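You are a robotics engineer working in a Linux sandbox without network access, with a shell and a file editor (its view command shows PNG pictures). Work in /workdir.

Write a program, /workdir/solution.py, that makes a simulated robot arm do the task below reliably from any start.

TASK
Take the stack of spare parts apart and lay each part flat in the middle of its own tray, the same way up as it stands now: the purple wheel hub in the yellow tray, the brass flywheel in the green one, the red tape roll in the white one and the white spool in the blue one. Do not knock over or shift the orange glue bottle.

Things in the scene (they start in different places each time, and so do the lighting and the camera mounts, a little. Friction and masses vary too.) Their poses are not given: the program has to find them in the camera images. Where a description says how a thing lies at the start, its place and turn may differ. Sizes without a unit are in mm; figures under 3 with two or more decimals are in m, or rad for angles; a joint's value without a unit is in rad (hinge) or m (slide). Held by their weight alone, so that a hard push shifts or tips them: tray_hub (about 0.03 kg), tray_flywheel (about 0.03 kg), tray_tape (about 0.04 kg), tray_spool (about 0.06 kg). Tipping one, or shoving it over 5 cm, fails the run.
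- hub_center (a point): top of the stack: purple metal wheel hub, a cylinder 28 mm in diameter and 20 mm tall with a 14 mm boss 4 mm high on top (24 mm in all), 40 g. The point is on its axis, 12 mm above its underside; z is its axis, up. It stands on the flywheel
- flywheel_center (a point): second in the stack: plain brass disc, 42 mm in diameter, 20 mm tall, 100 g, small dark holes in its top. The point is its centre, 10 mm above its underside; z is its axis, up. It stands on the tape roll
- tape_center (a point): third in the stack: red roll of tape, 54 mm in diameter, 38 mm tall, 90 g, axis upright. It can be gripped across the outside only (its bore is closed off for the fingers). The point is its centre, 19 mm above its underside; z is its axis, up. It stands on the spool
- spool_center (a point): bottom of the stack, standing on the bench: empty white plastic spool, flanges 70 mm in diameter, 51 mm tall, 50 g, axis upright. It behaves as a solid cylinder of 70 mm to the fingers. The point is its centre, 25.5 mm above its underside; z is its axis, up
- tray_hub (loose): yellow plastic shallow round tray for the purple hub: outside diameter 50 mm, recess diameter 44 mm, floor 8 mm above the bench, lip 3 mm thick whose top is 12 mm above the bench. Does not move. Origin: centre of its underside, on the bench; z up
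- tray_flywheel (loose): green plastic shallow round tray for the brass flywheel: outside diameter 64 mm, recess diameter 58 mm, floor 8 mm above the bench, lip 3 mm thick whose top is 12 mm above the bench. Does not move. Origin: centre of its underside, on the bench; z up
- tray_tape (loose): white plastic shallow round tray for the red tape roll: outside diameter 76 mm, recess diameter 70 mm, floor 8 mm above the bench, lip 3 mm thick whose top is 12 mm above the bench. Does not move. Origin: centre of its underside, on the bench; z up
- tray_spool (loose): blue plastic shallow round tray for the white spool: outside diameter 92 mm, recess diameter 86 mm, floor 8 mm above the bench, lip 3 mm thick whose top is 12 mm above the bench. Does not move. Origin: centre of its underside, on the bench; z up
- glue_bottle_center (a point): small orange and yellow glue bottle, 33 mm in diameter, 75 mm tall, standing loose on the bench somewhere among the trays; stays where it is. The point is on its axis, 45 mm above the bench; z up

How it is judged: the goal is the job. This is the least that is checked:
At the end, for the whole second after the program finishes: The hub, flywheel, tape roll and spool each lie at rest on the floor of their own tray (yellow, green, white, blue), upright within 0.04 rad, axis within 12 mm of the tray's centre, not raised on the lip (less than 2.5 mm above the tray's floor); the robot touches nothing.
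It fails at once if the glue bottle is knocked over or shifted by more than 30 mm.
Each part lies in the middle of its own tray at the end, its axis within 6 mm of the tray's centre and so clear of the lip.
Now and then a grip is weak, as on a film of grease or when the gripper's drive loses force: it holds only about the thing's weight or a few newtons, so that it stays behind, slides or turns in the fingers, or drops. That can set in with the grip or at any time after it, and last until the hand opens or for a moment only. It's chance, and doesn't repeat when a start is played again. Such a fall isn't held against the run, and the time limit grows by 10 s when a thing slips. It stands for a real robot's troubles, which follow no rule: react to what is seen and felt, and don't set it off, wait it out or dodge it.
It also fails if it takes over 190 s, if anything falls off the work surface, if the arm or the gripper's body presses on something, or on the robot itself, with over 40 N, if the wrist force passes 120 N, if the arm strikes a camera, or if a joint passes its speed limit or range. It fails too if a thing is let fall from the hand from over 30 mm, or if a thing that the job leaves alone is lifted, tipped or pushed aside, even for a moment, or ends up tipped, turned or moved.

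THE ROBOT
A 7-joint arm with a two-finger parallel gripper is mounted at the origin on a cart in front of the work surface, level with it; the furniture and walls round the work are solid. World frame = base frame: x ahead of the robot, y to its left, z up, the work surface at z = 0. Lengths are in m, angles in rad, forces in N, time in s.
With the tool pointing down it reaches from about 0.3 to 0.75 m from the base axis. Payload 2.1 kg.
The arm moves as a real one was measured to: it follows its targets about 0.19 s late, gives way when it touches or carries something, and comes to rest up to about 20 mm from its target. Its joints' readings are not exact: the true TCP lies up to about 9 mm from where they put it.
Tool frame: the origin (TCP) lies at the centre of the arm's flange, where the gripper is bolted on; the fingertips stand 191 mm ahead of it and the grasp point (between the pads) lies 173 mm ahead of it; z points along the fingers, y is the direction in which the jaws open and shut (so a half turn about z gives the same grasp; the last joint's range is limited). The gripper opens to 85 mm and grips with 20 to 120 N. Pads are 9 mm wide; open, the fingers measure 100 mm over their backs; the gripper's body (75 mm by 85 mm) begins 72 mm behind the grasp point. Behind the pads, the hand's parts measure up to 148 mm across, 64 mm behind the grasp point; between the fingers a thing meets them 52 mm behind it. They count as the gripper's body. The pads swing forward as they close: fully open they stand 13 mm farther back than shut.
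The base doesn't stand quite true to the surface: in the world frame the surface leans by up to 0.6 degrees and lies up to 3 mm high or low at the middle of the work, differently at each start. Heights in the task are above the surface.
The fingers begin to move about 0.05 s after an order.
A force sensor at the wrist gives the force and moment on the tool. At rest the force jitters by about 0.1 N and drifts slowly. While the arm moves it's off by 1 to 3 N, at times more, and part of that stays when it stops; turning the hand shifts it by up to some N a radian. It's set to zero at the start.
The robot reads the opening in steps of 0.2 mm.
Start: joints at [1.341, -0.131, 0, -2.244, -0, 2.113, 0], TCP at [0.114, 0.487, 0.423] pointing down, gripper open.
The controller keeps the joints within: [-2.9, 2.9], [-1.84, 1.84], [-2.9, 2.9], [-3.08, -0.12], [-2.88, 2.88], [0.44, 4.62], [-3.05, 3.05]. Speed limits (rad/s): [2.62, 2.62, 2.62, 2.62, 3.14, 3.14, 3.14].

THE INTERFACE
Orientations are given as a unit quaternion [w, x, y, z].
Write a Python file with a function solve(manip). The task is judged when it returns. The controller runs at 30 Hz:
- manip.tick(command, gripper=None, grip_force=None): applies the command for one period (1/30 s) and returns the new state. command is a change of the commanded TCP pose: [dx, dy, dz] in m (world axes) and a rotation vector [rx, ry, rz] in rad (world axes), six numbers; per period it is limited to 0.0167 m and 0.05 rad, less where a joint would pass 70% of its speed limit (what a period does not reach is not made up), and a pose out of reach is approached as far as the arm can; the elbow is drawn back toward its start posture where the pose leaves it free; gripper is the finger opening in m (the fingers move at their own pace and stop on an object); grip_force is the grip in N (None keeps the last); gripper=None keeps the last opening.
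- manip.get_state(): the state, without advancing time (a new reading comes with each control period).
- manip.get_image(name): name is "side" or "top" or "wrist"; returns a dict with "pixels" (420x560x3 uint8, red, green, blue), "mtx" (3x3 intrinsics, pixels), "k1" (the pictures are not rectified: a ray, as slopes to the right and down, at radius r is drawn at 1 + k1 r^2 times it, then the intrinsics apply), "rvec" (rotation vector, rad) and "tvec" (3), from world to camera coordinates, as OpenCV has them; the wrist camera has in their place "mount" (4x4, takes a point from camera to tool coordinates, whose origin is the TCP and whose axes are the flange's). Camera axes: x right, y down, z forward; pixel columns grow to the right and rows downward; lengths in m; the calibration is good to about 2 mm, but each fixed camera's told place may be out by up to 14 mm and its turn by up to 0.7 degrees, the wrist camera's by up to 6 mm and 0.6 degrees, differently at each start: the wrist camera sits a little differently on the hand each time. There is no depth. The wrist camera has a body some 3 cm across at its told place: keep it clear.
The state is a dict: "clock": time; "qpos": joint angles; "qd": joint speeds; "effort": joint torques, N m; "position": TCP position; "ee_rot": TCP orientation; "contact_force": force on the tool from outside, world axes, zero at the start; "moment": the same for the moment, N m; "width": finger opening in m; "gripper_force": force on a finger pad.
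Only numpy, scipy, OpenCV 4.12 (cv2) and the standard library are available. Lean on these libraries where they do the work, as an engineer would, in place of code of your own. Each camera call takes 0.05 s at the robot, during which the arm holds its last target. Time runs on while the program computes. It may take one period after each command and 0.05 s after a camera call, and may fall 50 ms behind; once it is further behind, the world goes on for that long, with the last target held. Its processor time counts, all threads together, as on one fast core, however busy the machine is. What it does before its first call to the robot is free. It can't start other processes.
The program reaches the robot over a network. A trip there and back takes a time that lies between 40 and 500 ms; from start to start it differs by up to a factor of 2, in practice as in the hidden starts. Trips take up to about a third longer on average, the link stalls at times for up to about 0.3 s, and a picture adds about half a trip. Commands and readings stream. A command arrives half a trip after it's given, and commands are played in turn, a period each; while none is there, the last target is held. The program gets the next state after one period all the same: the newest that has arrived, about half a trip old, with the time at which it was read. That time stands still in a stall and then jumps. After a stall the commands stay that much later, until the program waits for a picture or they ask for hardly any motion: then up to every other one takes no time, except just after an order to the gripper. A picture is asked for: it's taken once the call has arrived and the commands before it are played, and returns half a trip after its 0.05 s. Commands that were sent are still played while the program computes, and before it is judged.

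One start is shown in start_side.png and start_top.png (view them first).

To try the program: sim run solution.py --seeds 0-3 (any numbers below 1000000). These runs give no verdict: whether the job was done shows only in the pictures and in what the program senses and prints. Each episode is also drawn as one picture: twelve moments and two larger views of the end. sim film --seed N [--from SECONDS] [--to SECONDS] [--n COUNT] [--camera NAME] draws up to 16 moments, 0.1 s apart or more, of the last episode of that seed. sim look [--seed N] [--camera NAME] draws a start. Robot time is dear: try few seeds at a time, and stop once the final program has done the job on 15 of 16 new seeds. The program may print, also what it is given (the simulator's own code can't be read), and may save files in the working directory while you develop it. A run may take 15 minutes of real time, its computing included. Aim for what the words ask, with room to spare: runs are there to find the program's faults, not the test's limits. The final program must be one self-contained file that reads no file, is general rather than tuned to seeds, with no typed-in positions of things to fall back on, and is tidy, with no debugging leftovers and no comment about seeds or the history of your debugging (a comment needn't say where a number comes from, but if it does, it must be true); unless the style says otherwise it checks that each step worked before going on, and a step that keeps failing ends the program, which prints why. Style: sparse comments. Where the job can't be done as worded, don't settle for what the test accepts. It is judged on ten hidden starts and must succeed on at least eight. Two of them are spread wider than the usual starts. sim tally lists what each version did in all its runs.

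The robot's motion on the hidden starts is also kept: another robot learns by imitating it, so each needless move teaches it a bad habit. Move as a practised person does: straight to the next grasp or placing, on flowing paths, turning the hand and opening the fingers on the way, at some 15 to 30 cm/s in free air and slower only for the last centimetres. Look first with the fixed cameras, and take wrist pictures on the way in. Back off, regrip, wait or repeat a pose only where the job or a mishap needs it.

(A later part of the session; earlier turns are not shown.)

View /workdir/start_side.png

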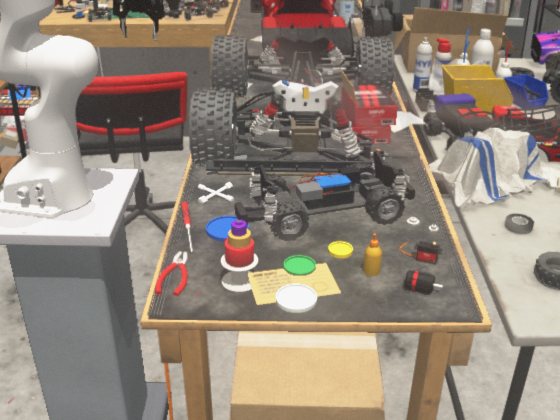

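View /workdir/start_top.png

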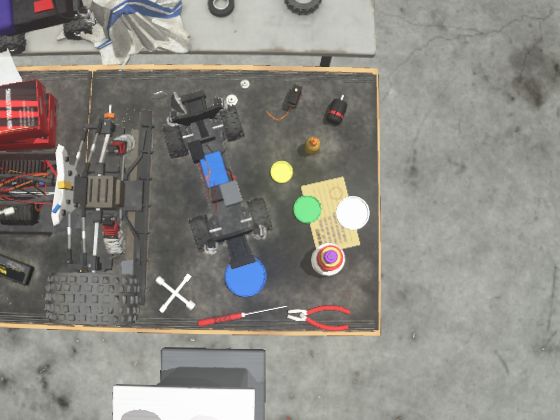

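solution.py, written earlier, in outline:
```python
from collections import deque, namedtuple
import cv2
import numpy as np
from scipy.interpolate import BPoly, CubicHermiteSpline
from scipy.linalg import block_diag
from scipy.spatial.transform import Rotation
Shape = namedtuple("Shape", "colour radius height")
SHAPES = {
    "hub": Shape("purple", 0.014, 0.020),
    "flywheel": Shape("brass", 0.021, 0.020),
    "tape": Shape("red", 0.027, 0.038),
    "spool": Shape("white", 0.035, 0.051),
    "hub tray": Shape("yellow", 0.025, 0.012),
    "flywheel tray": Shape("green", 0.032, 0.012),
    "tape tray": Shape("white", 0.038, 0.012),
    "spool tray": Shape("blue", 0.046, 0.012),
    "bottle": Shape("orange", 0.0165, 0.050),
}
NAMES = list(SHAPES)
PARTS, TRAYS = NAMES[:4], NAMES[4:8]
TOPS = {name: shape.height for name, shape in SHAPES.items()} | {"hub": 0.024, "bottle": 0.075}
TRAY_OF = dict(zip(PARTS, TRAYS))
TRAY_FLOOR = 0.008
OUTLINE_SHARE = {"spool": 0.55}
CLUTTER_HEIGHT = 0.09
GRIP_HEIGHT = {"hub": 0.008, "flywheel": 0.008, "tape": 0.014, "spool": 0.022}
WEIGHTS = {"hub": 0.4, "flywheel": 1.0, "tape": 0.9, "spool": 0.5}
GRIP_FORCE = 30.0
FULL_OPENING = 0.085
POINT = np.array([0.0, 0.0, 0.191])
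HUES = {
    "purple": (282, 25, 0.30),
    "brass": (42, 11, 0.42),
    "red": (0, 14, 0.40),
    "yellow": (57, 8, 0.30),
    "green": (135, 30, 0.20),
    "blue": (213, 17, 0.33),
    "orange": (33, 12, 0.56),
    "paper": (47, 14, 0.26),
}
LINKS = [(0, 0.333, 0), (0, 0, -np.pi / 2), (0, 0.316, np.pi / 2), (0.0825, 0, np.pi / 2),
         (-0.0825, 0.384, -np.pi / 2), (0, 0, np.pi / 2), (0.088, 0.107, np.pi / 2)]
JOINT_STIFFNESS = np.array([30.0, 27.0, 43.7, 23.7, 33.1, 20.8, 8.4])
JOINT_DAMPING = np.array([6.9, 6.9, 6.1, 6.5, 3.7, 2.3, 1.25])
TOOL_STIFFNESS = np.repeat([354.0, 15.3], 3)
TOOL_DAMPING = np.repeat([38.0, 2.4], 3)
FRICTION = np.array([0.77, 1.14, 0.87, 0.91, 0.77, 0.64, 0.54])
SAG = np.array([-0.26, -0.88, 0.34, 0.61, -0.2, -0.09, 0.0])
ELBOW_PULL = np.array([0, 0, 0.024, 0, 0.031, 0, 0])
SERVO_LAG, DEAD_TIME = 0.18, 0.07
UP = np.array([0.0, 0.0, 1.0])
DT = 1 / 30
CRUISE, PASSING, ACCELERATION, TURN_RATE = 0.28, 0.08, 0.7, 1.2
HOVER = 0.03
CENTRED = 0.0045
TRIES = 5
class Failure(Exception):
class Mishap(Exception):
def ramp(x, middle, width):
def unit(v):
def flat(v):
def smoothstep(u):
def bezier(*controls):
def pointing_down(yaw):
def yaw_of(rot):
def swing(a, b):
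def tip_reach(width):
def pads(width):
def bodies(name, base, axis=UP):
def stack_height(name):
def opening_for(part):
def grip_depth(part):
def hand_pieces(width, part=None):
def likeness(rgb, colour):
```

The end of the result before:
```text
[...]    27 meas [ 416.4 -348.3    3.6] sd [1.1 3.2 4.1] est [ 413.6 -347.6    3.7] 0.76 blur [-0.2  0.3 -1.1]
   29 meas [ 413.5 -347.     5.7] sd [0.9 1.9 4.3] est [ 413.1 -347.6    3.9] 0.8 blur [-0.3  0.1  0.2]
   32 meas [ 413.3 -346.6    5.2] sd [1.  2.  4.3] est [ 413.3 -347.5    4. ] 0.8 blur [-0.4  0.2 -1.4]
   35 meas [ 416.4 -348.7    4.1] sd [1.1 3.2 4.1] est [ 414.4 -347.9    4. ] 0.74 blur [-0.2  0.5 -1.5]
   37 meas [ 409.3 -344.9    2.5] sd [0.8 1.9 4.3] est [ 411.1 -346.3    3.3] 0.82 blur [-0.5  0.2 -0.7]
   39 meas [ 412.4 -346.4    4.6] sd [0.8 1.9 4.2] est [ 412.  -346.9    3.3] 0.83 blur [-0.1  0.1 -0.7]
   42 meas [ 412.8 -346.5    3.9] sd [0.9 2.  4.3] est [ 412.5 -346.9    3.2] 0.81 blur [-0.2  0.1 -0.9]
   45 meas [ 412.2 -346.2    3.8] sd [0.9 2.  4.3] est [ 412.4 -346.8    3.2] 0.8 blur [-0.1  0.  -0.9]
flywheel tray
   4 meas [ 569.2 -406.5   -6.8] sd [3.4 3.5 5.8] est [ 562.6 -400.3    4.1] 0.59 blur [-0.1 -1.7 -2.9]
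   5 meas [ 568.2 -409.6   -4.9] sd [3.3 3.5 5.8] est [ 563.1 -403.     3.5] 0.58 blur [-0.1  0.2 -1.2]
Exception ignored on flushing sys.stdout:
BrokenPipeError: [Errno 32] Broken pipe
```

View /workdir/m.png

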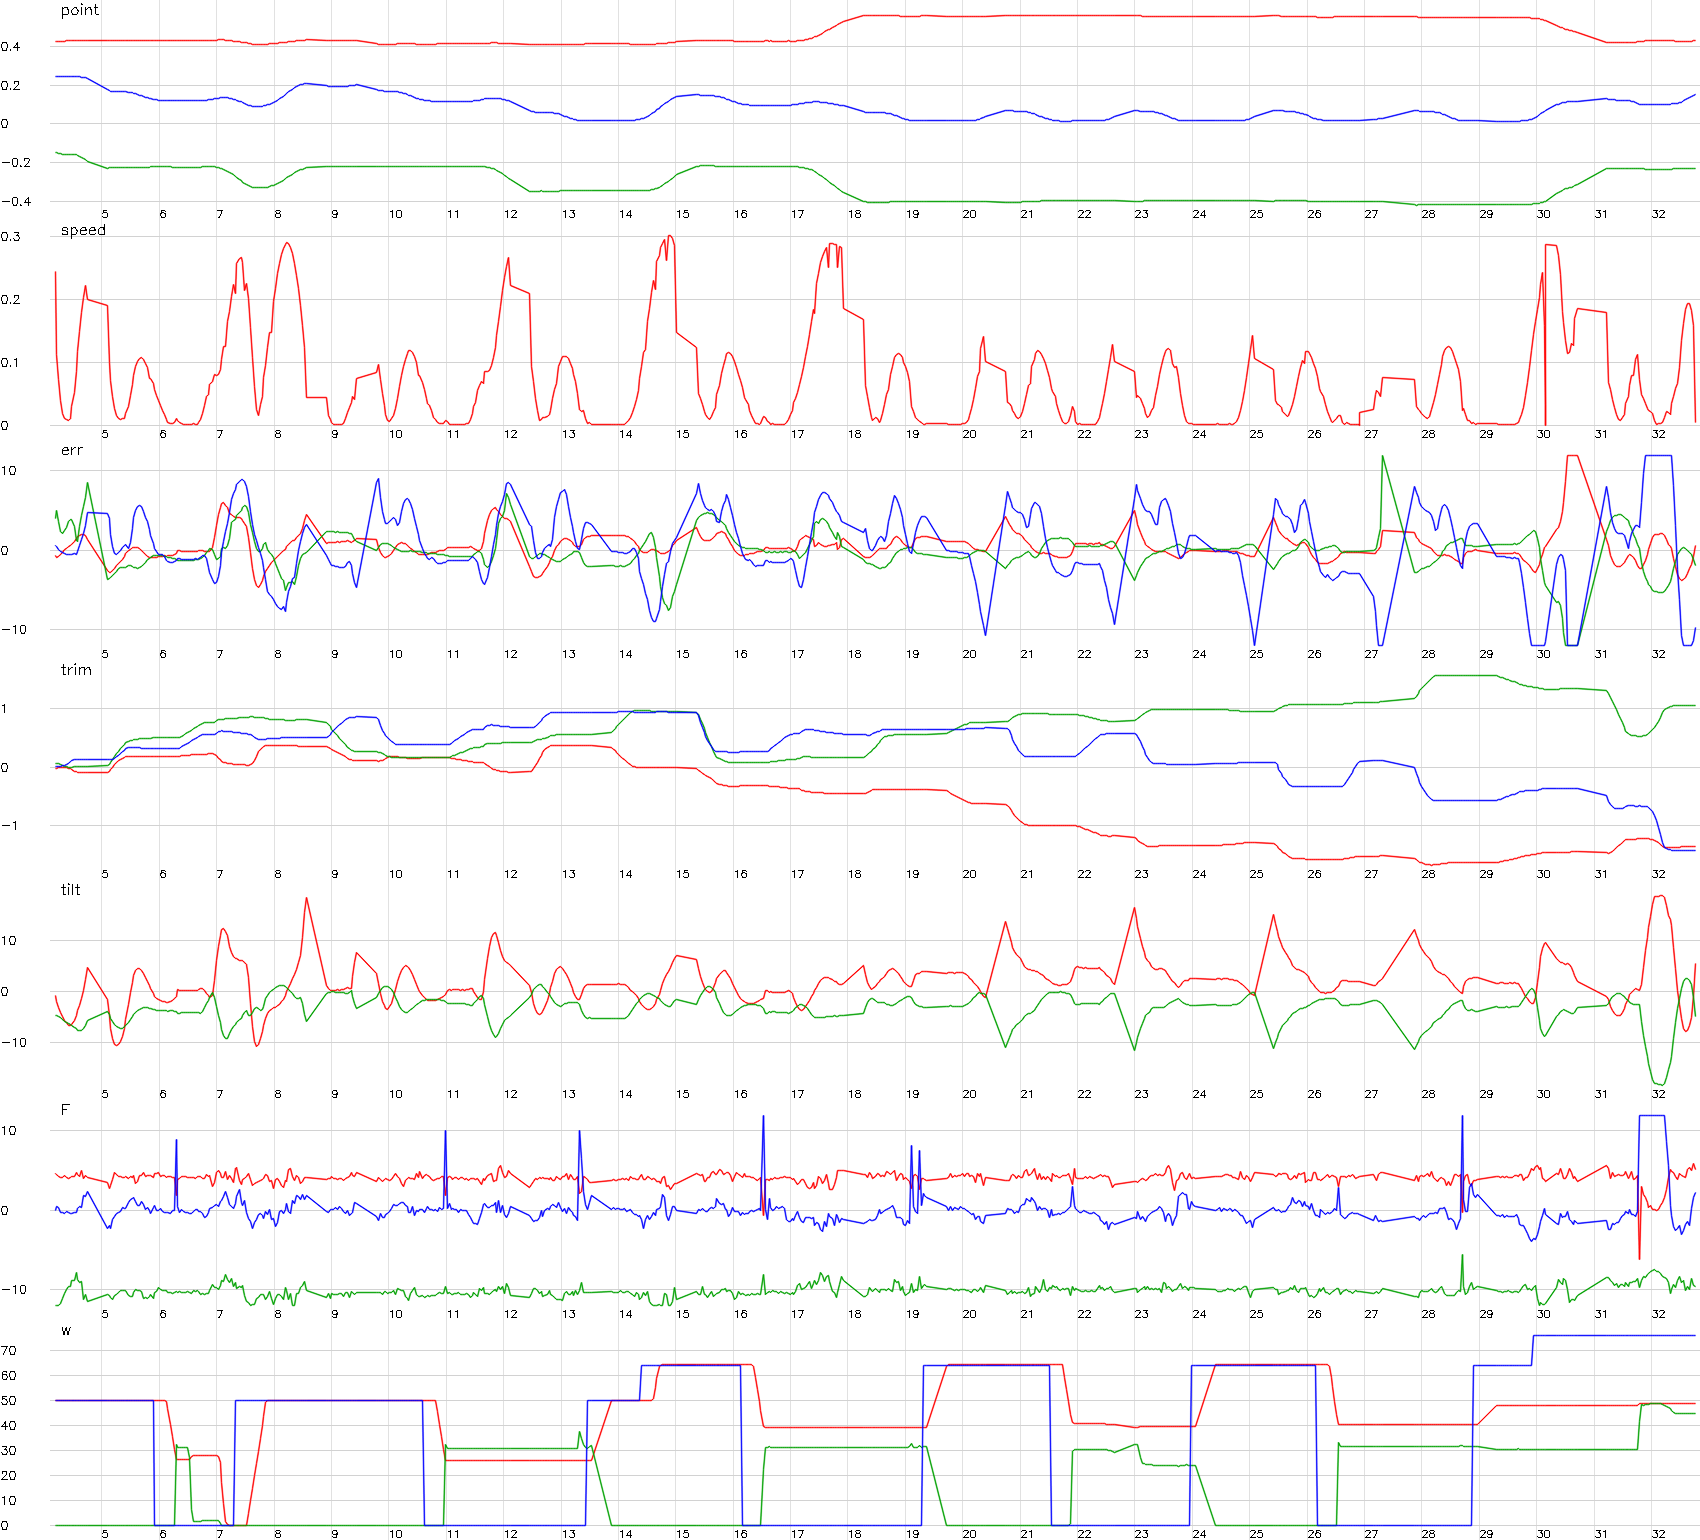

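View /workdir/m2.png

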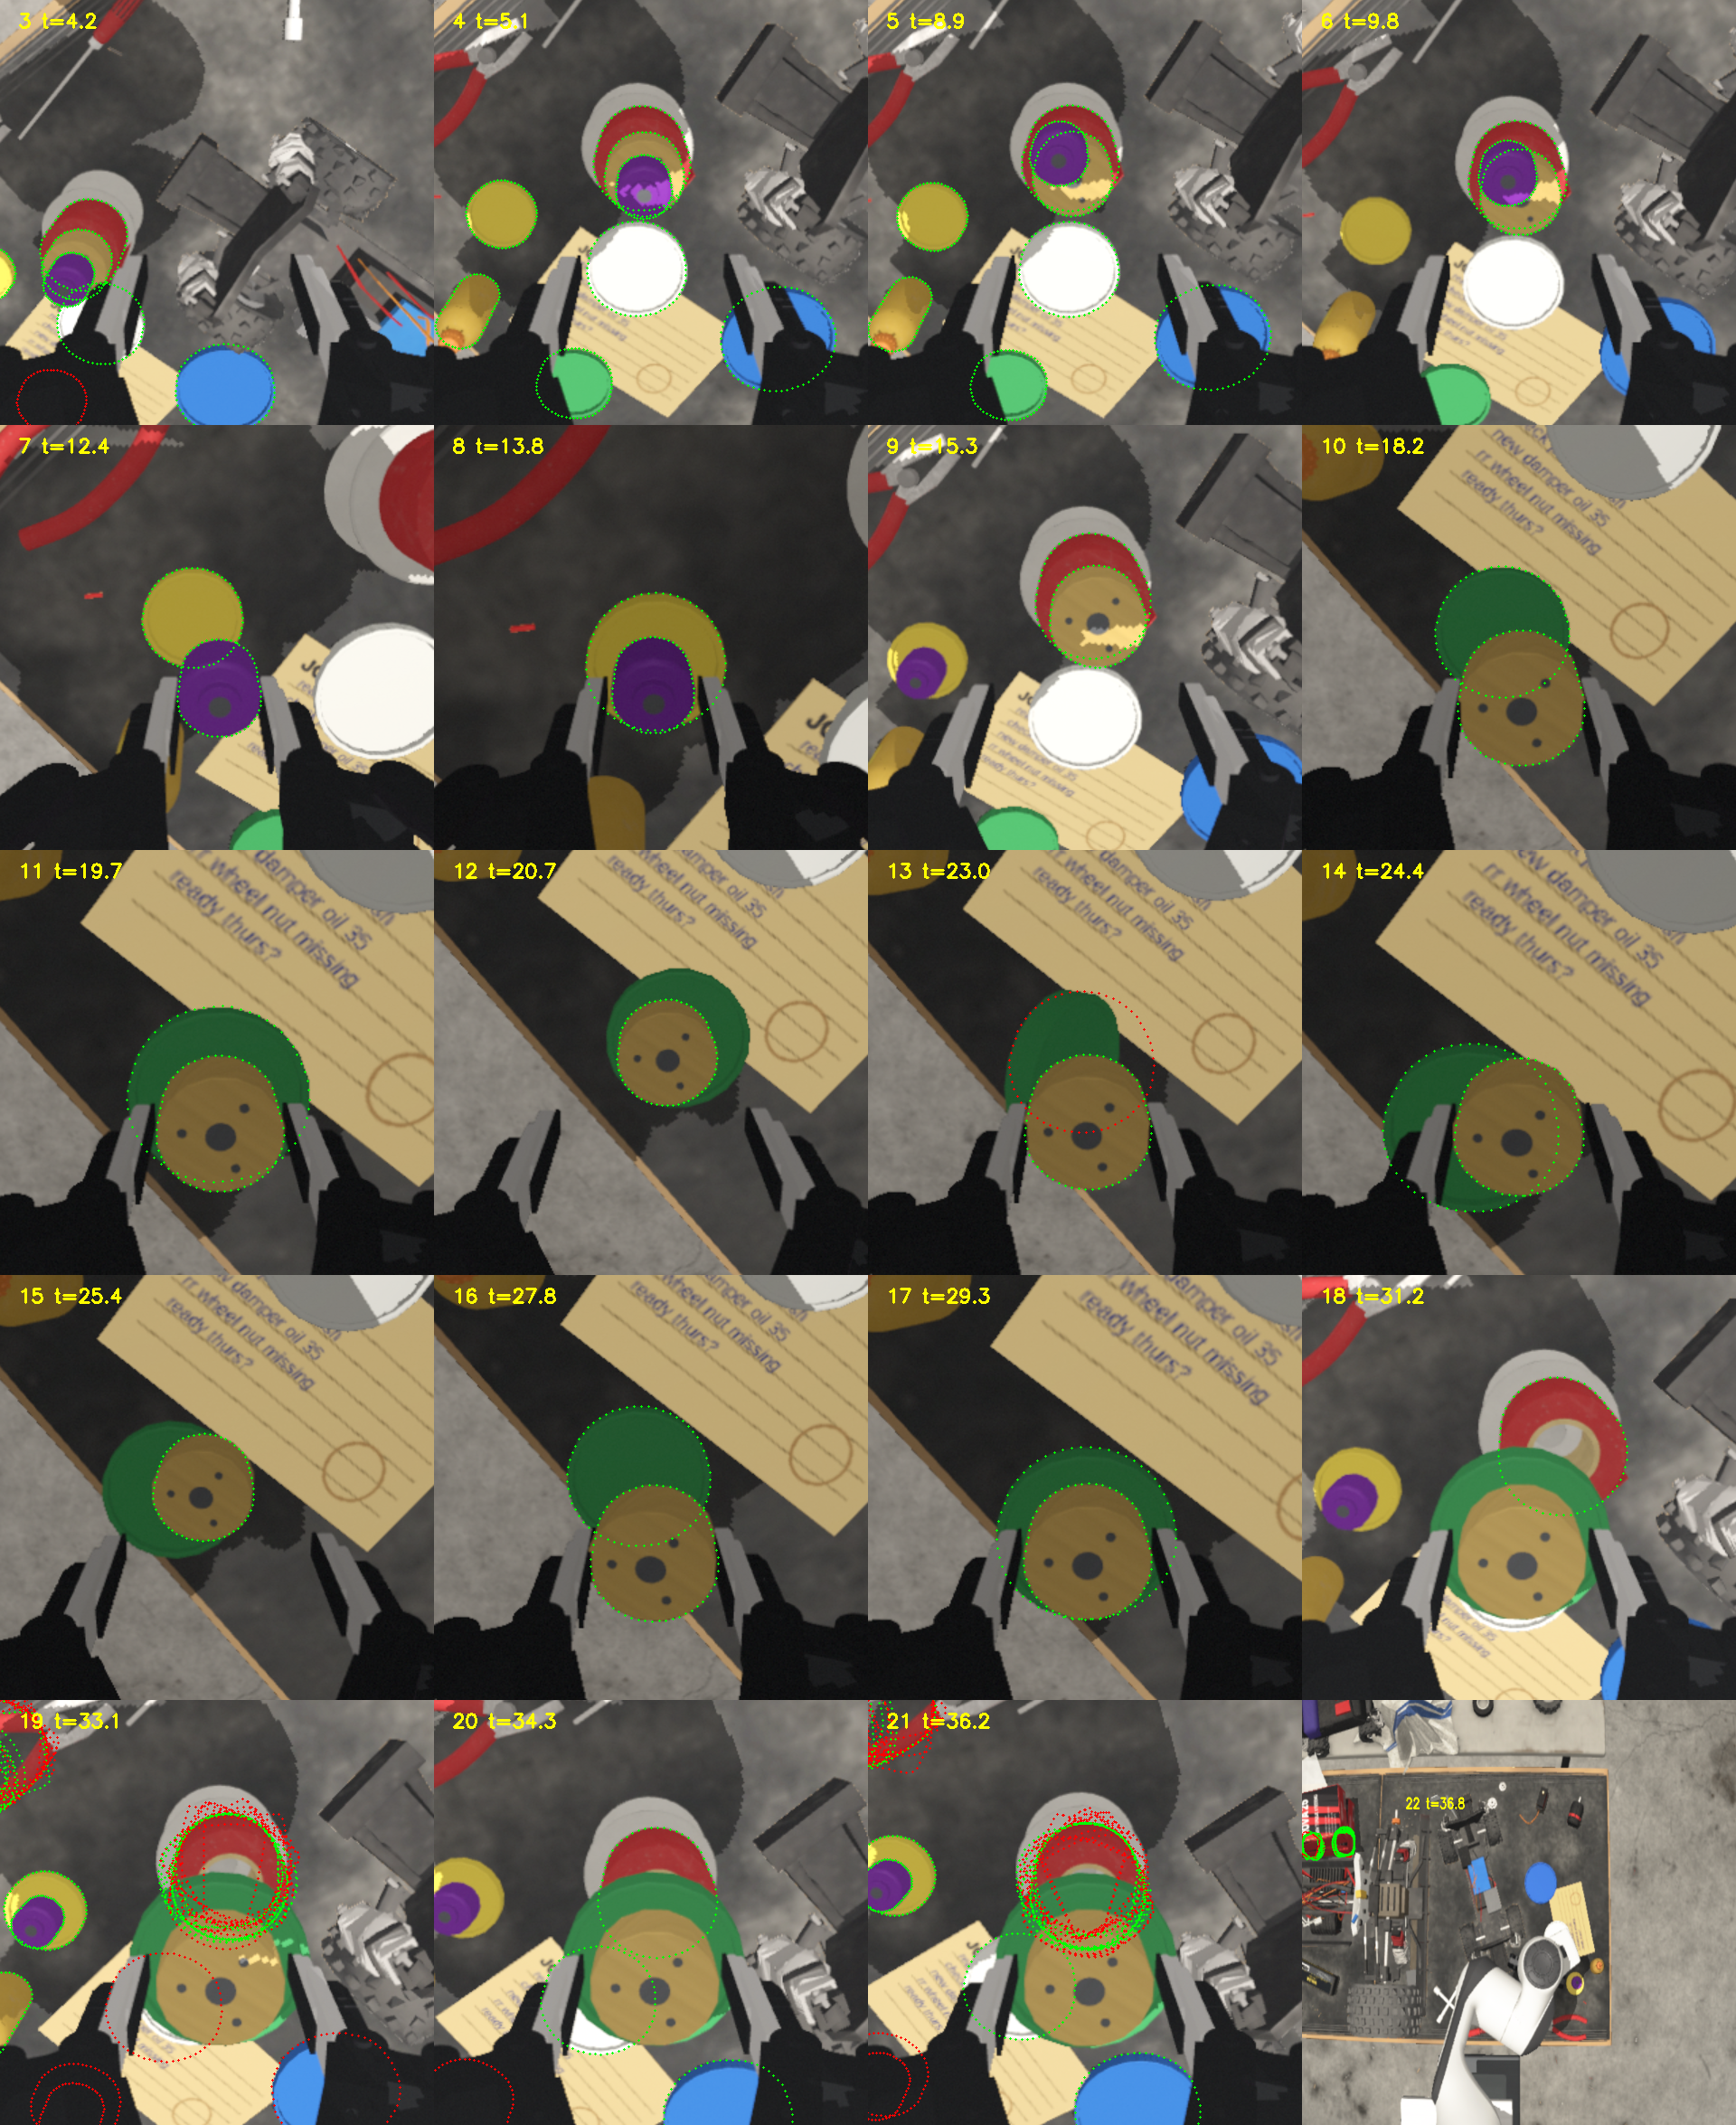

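```bash
cd /workdir; cat > dev/t_grip.py <<'E'
import pickle,sys,numpy as np,cv2
sys.path.insert(0,'.')
from solution import *
np.set_printoptions(precision=1,suppress=True,linewidth=170)
for key in sys.argv[1:]:
    L=pickle.load(open(f'data/r_{key}.pkl','rb'));im=L['pics'][0][1];f=L['fits'][0][-1];pv=np.array([0,0,.175])
    R=f[1].inv()*Rotation.from_matrix(im['mount'][:3,:3]);p=f[1].inv().apply(im['mount'][:3,3]-pv-f[0])+pv;print(key,'mount',f[0]*1e3,f[1].as_rotvec()*1e3)
    for i,(n,im,a,b,_) in enumerate(L['pics'][:18]):
        if n!='wrist' or i<3: continue
        for part in PARTS:
            if abs(a['width']-2*SHAPES[part].radius+.002)<.003 and a['gripper_force']>10:
                v=View(im,R,p);base=np.array([0,0,tip_reach(a['width'])+.008]);out=[]
                for se in (.01,.4):
                    ft=v.fit(bodies(part,base,-UP),SHAPES[part].colour,20,.01,sigma_edge=se);out.append((base+ft.shift-[0,0,tip_reach(a['width'])])*1e3)
                print(i,part,round(a['width']*1e3,1),round(b['width']*1e3,1),*out,round(ft.support,2))
E
python3 dev/t_grip.py 2182877 2149063 2115596; python3 dev/show.py 2115596; python3 -c "
import pickle,cv2,numpy as np
L=pickle.load(open('data/r_2182877.pkl','rb'));M=pickle.load(open('data/r_2149063.pkl','rb'))
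cv2.imwrite('m3.png',cv2.resize(np.hstack([X['pics'][i][1]['pixels'][215:365,205:355,::-1] for X,i in((L,5),(L,7),(M,8))]),None,fx=4,fy=4))"
```

View /workdir/m3.png

```text
2182877 mount [ 4.2 -0.7 -0.1] [ 3.6 -0.3  3.6]
5 hub 26.3 26.3 [ 1.9 -0.1  7.3] [ 2.  -0.1  7.5] 0.93
6 hub 26.3 32.3 [ 1.8 -0.2  6.7] [ 2.  -0.2  7.1] 1.0
2149063 mount [ 2.9 -1.6 -2.6] [-4.9  0.3 -0.9]
7 hub 26.0 26.0 [-0.9  0.   8.1] [-0.7  0.   8.4] 0.78
8 hub 26.0 49.8 [-1.2  0.1  9.7] [-1.1  0.1 10. ] 0.97
10 flywheel 39.1 39.1 [1.3 0.  5.9] [1.4 0.  6. ] 0.8
11 flywheel 39.1 61.9 [ 1.  -0.1  4.9] [ 1.1 -0.1  5. ] 0.91
13 flywheel 40.0 39.0 [ 1.6 -0.2  7.1] [ 1.6 -0.2  7.2] 0.78
14 flywheel 39.6 63.7 [1.1 0.8 2.8] [1.1 0.8 2.9] 0.77
16 flywheel 40.0 40.0 [ 2.5 -0.3  4.4] [ 2.6 -0.3  4.5] 0.81
17 flywheel 40.0 47.7 [ 2.  -0.   4.6] [ 2.1 -0.   4.7] 0.9
2115596 mount [ 2.1  4.2 -1.8] [-1.6  0.4 -0.6]
5 hub 26.1 26.1 [0.6 0.2 8.1] [0.7 0.2 8.3] 0.9
6 hub 26.1 43.0 [0.8 0.1 8. ] [0.9 0.1 8.3] 0.97
8 flywheel 39.1 39.1 [-0.9  0.2  5.3] [-0.9  0.2  5.5] 0.89
9 flywheel 39.1 59.9 [-1.1  0.3  4.6] [-1.   0.3  4.8] 0.93
11 tape 52.7 52.7 [-0.8  0.2 10.5] [-0.7  0.2 10.6] 0.82
12 tape 52.7 72.5 [-0.8 -0.1 10.1] [-0.8 -0.1 10.2] 0.86
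14 spool 68.9 68.9 [-1.9  0.4 16.7] [-2.2  0.4 15.3] 0.28
15 spool 68.4 84.9 [-4.8 -0.5  9.6] [-4.7 -0.5  9.8] 0.18
wait 0.20000000000000062
hub
   3 meas [ 457.7 -385.4  109.5] sd [1.8 3.  5.5] est [ 455.6 -380.9  111.9] 1.0 blur [ 0.3 -4.7 -0.3]
   4 meas [ 454.9 -384.9  107.9] sd [1.5 0.6 4.5] est [ 454.9 -384.1  110.4] 0.99 blur [-0.1 -1.9 -4.2]
   6 meas [ 422.9 -191.3    6.1] sd [1.1 0.3 2.1] est [ 421.3 -190.8    8.8] 0.97 blur [-0.  0. -0.]
flywheel
   3 meas [ 455.1 -387.3   91.2] sd [1.5 2.6 5.1] est [ 453.5 -383.6   91.9] 0.66 blur [ 0.3 -4.7 -0.3]
   4 meas [ 451.8 -387.4   91.3] sd [1.1 0.6 3.9] est [ 452.8 -386.9   90.4] 0.72 blur [-0.1 -1.9 -4.2]
   7 meas [ 452.2 -386.4   89.9] sd [0.9 0.5 2.5] est [ 452.6 -387.5   91.1] 0.98 blur [ 0.4 -2.9  0.8]
   9 meas [ 661.6 -274.4    9.8] sd [0.7 0.3 1.4] est [ 661.4 -274.3   10.3] 0.93 blur [0. 0. 0.]
tape
   3 meas [ 454.4 -384.2   58.2] sd [1.3 2.1 4.8] est [ 454.  -382.6   54. ] 0.68 blur [ 0.3 -4.7 -0.3]
   4 meas [ 451.3 -386.    56.2] sd [0.9 0.5 3.7] est [ 453.  -385.7   52.6] 0.67 blur [-0.1 -1.9 -4.2]
   7 meas [ 451.7 -384.9   55. ] sd [0.8 0.4 2.6] est [ 453.1 -386.4   53.5] 0.68 blur [ 0.4 -2.9  0.8]
   10 meas [ 453.3 -384.3   54.8] sd [0.6 0.4 2. ] est [ 452.6 -385.2   54.1] 0.91 blur [-2.5 -1.4  0.6]
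   12 meas [ 588.6 -366.7   12.2] sd [0.5 0.3 1. ] est [ 588.6 -366.8   12.1] 0.87 blur [-0.  0. -0.]
spool
   13 meas [ 452.2 -384.2    3.1] sd [0.4 0.4 1.6] est [ 452.1 -384.1    3.3] 0.52 blur [-2.6 -0.6  0.4]
   15 meas [ 511.  -279.1   10.9] sd [0.3 0.3 0.7] est [ 510.9 -279.1   11. ] 0.5 blur [-0.1  0.  -0.2]
hub tray
   3 meas [ 418.8 -191.3   -0.6] sd [0.9 0.5 6.3] est [ 417.8 -187.9    2.2] 1.0 blur [ 0.3 -4.7 -0.3]
   4 meas [ 417.3 -185.4  -13.3] sd [0.8 2.6 5.7] est [ 417.3 -189.9    0.2] 0.53 blur [-0.1 -1.9 -4.2]
   5 meas [ 421.9 -191.7    1.8] sd [0.9 0.2 2.7] est [ 420.5 -189.6    0.9] 0.86 blur [-0.4  3.8 -2.1]
   6 meas [ 422.5 -191.5    1.9] sd [0.7 0.3 1.5] est [ 422.3 -191.3    1. ] 0.78 blur [-0.  0. -0.]
flywheel tray
   3 meas [ 659.9 -269.6    2.4] sd [4.2 0.7 5.7] est [ 657.9 -266.9    3.1] 0.91 blur [ 0.3 -4.7 -0.3]
   4 meas [ 661.5 -269.5   -4.4] sd [3.9 1.2 5.2] est [ 659.6 -270.3    0.3] 0.64 blur [-0.1 -1.9 -4.2]
   8 meas [ 656.3 -276.     2.6] sd [0.8 0.3 2.4] est [ 660.4 -273.3    1.5] 0.64 blur [ 2.7  1.8 -1.1]
   9 meas [ 658.6 -273.5    3.8] sd [0.5 0.3 1.3] est [ 659.2 -273.6    2.5] 0.62 blur [0. 0. 0.]
tape tray
   3 meas [ 585.9 -365.4    9. ] sd [3.  1.9 5.3] est [ 587.  -364.     3.3] 0.31 blur [ 0.3 -4.7 -0.3]
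   4 meas [ 595.8 -366.   -11. ] sd [2.8 0.5 4.8] est [ 588.8 -366.1    1.3] 0.54 blur [-0.1 -1.9 -4.2]
   11 meas [ 583.8 -366.6    3.2] sd [0.7 0.3 2.3] est [ 586.9 -366.2    2.9] 0.58 blur [ 3.6  1.1 -1.3]
   12 meas [ 585.2 -365.     6.4] sd [0.4 0.3 1.5] est [ 585.8 -365.5    4.1] 0.5 blur [-0.  0. -0.]
spool tray
   3 meas [ 513.5 -275.5   -0.3] sd [1.6 0.6 4.2] est [ 511.3 -271.8    2.6] 0.97 blur [ 0.3 -4.7 -0.3]
   4 meas [ 509.6 -275.7   -0.4] sd [1.3 0.7 3.3] est [ 510.9 -274.9    0.5] 0.94 blur [-0.1 -1.9 -4.2]
   14 meas [ 509.6 -278.5    3.4] sd [0.4 0.4 1.8] est [ 510.6 -276.4    2.9] 0.6 blur [1.8 3.3 0.1]
   15 meas [ 511.  -275.1    3.5] sd [0.3 0.3 1.2] est [ 511.  -275.3    3. ] 0.59 blur [-0.1  0.  -0.2]
bottle
   3 meas [ 368.5 -136.5   -2.9] sd [0.3 1.5 6.7] est [ 368.  -133.4    1.8] 1.0 blur [ 0.3 -4.7 -0.3]
   4 meas [ 365.3 -135.5   -2.6] sd [0.3 3.1 5.3] est [ 367.2 -135.2    0. ] 0.54 blur [-0.1 -1.9 -4.2]
```

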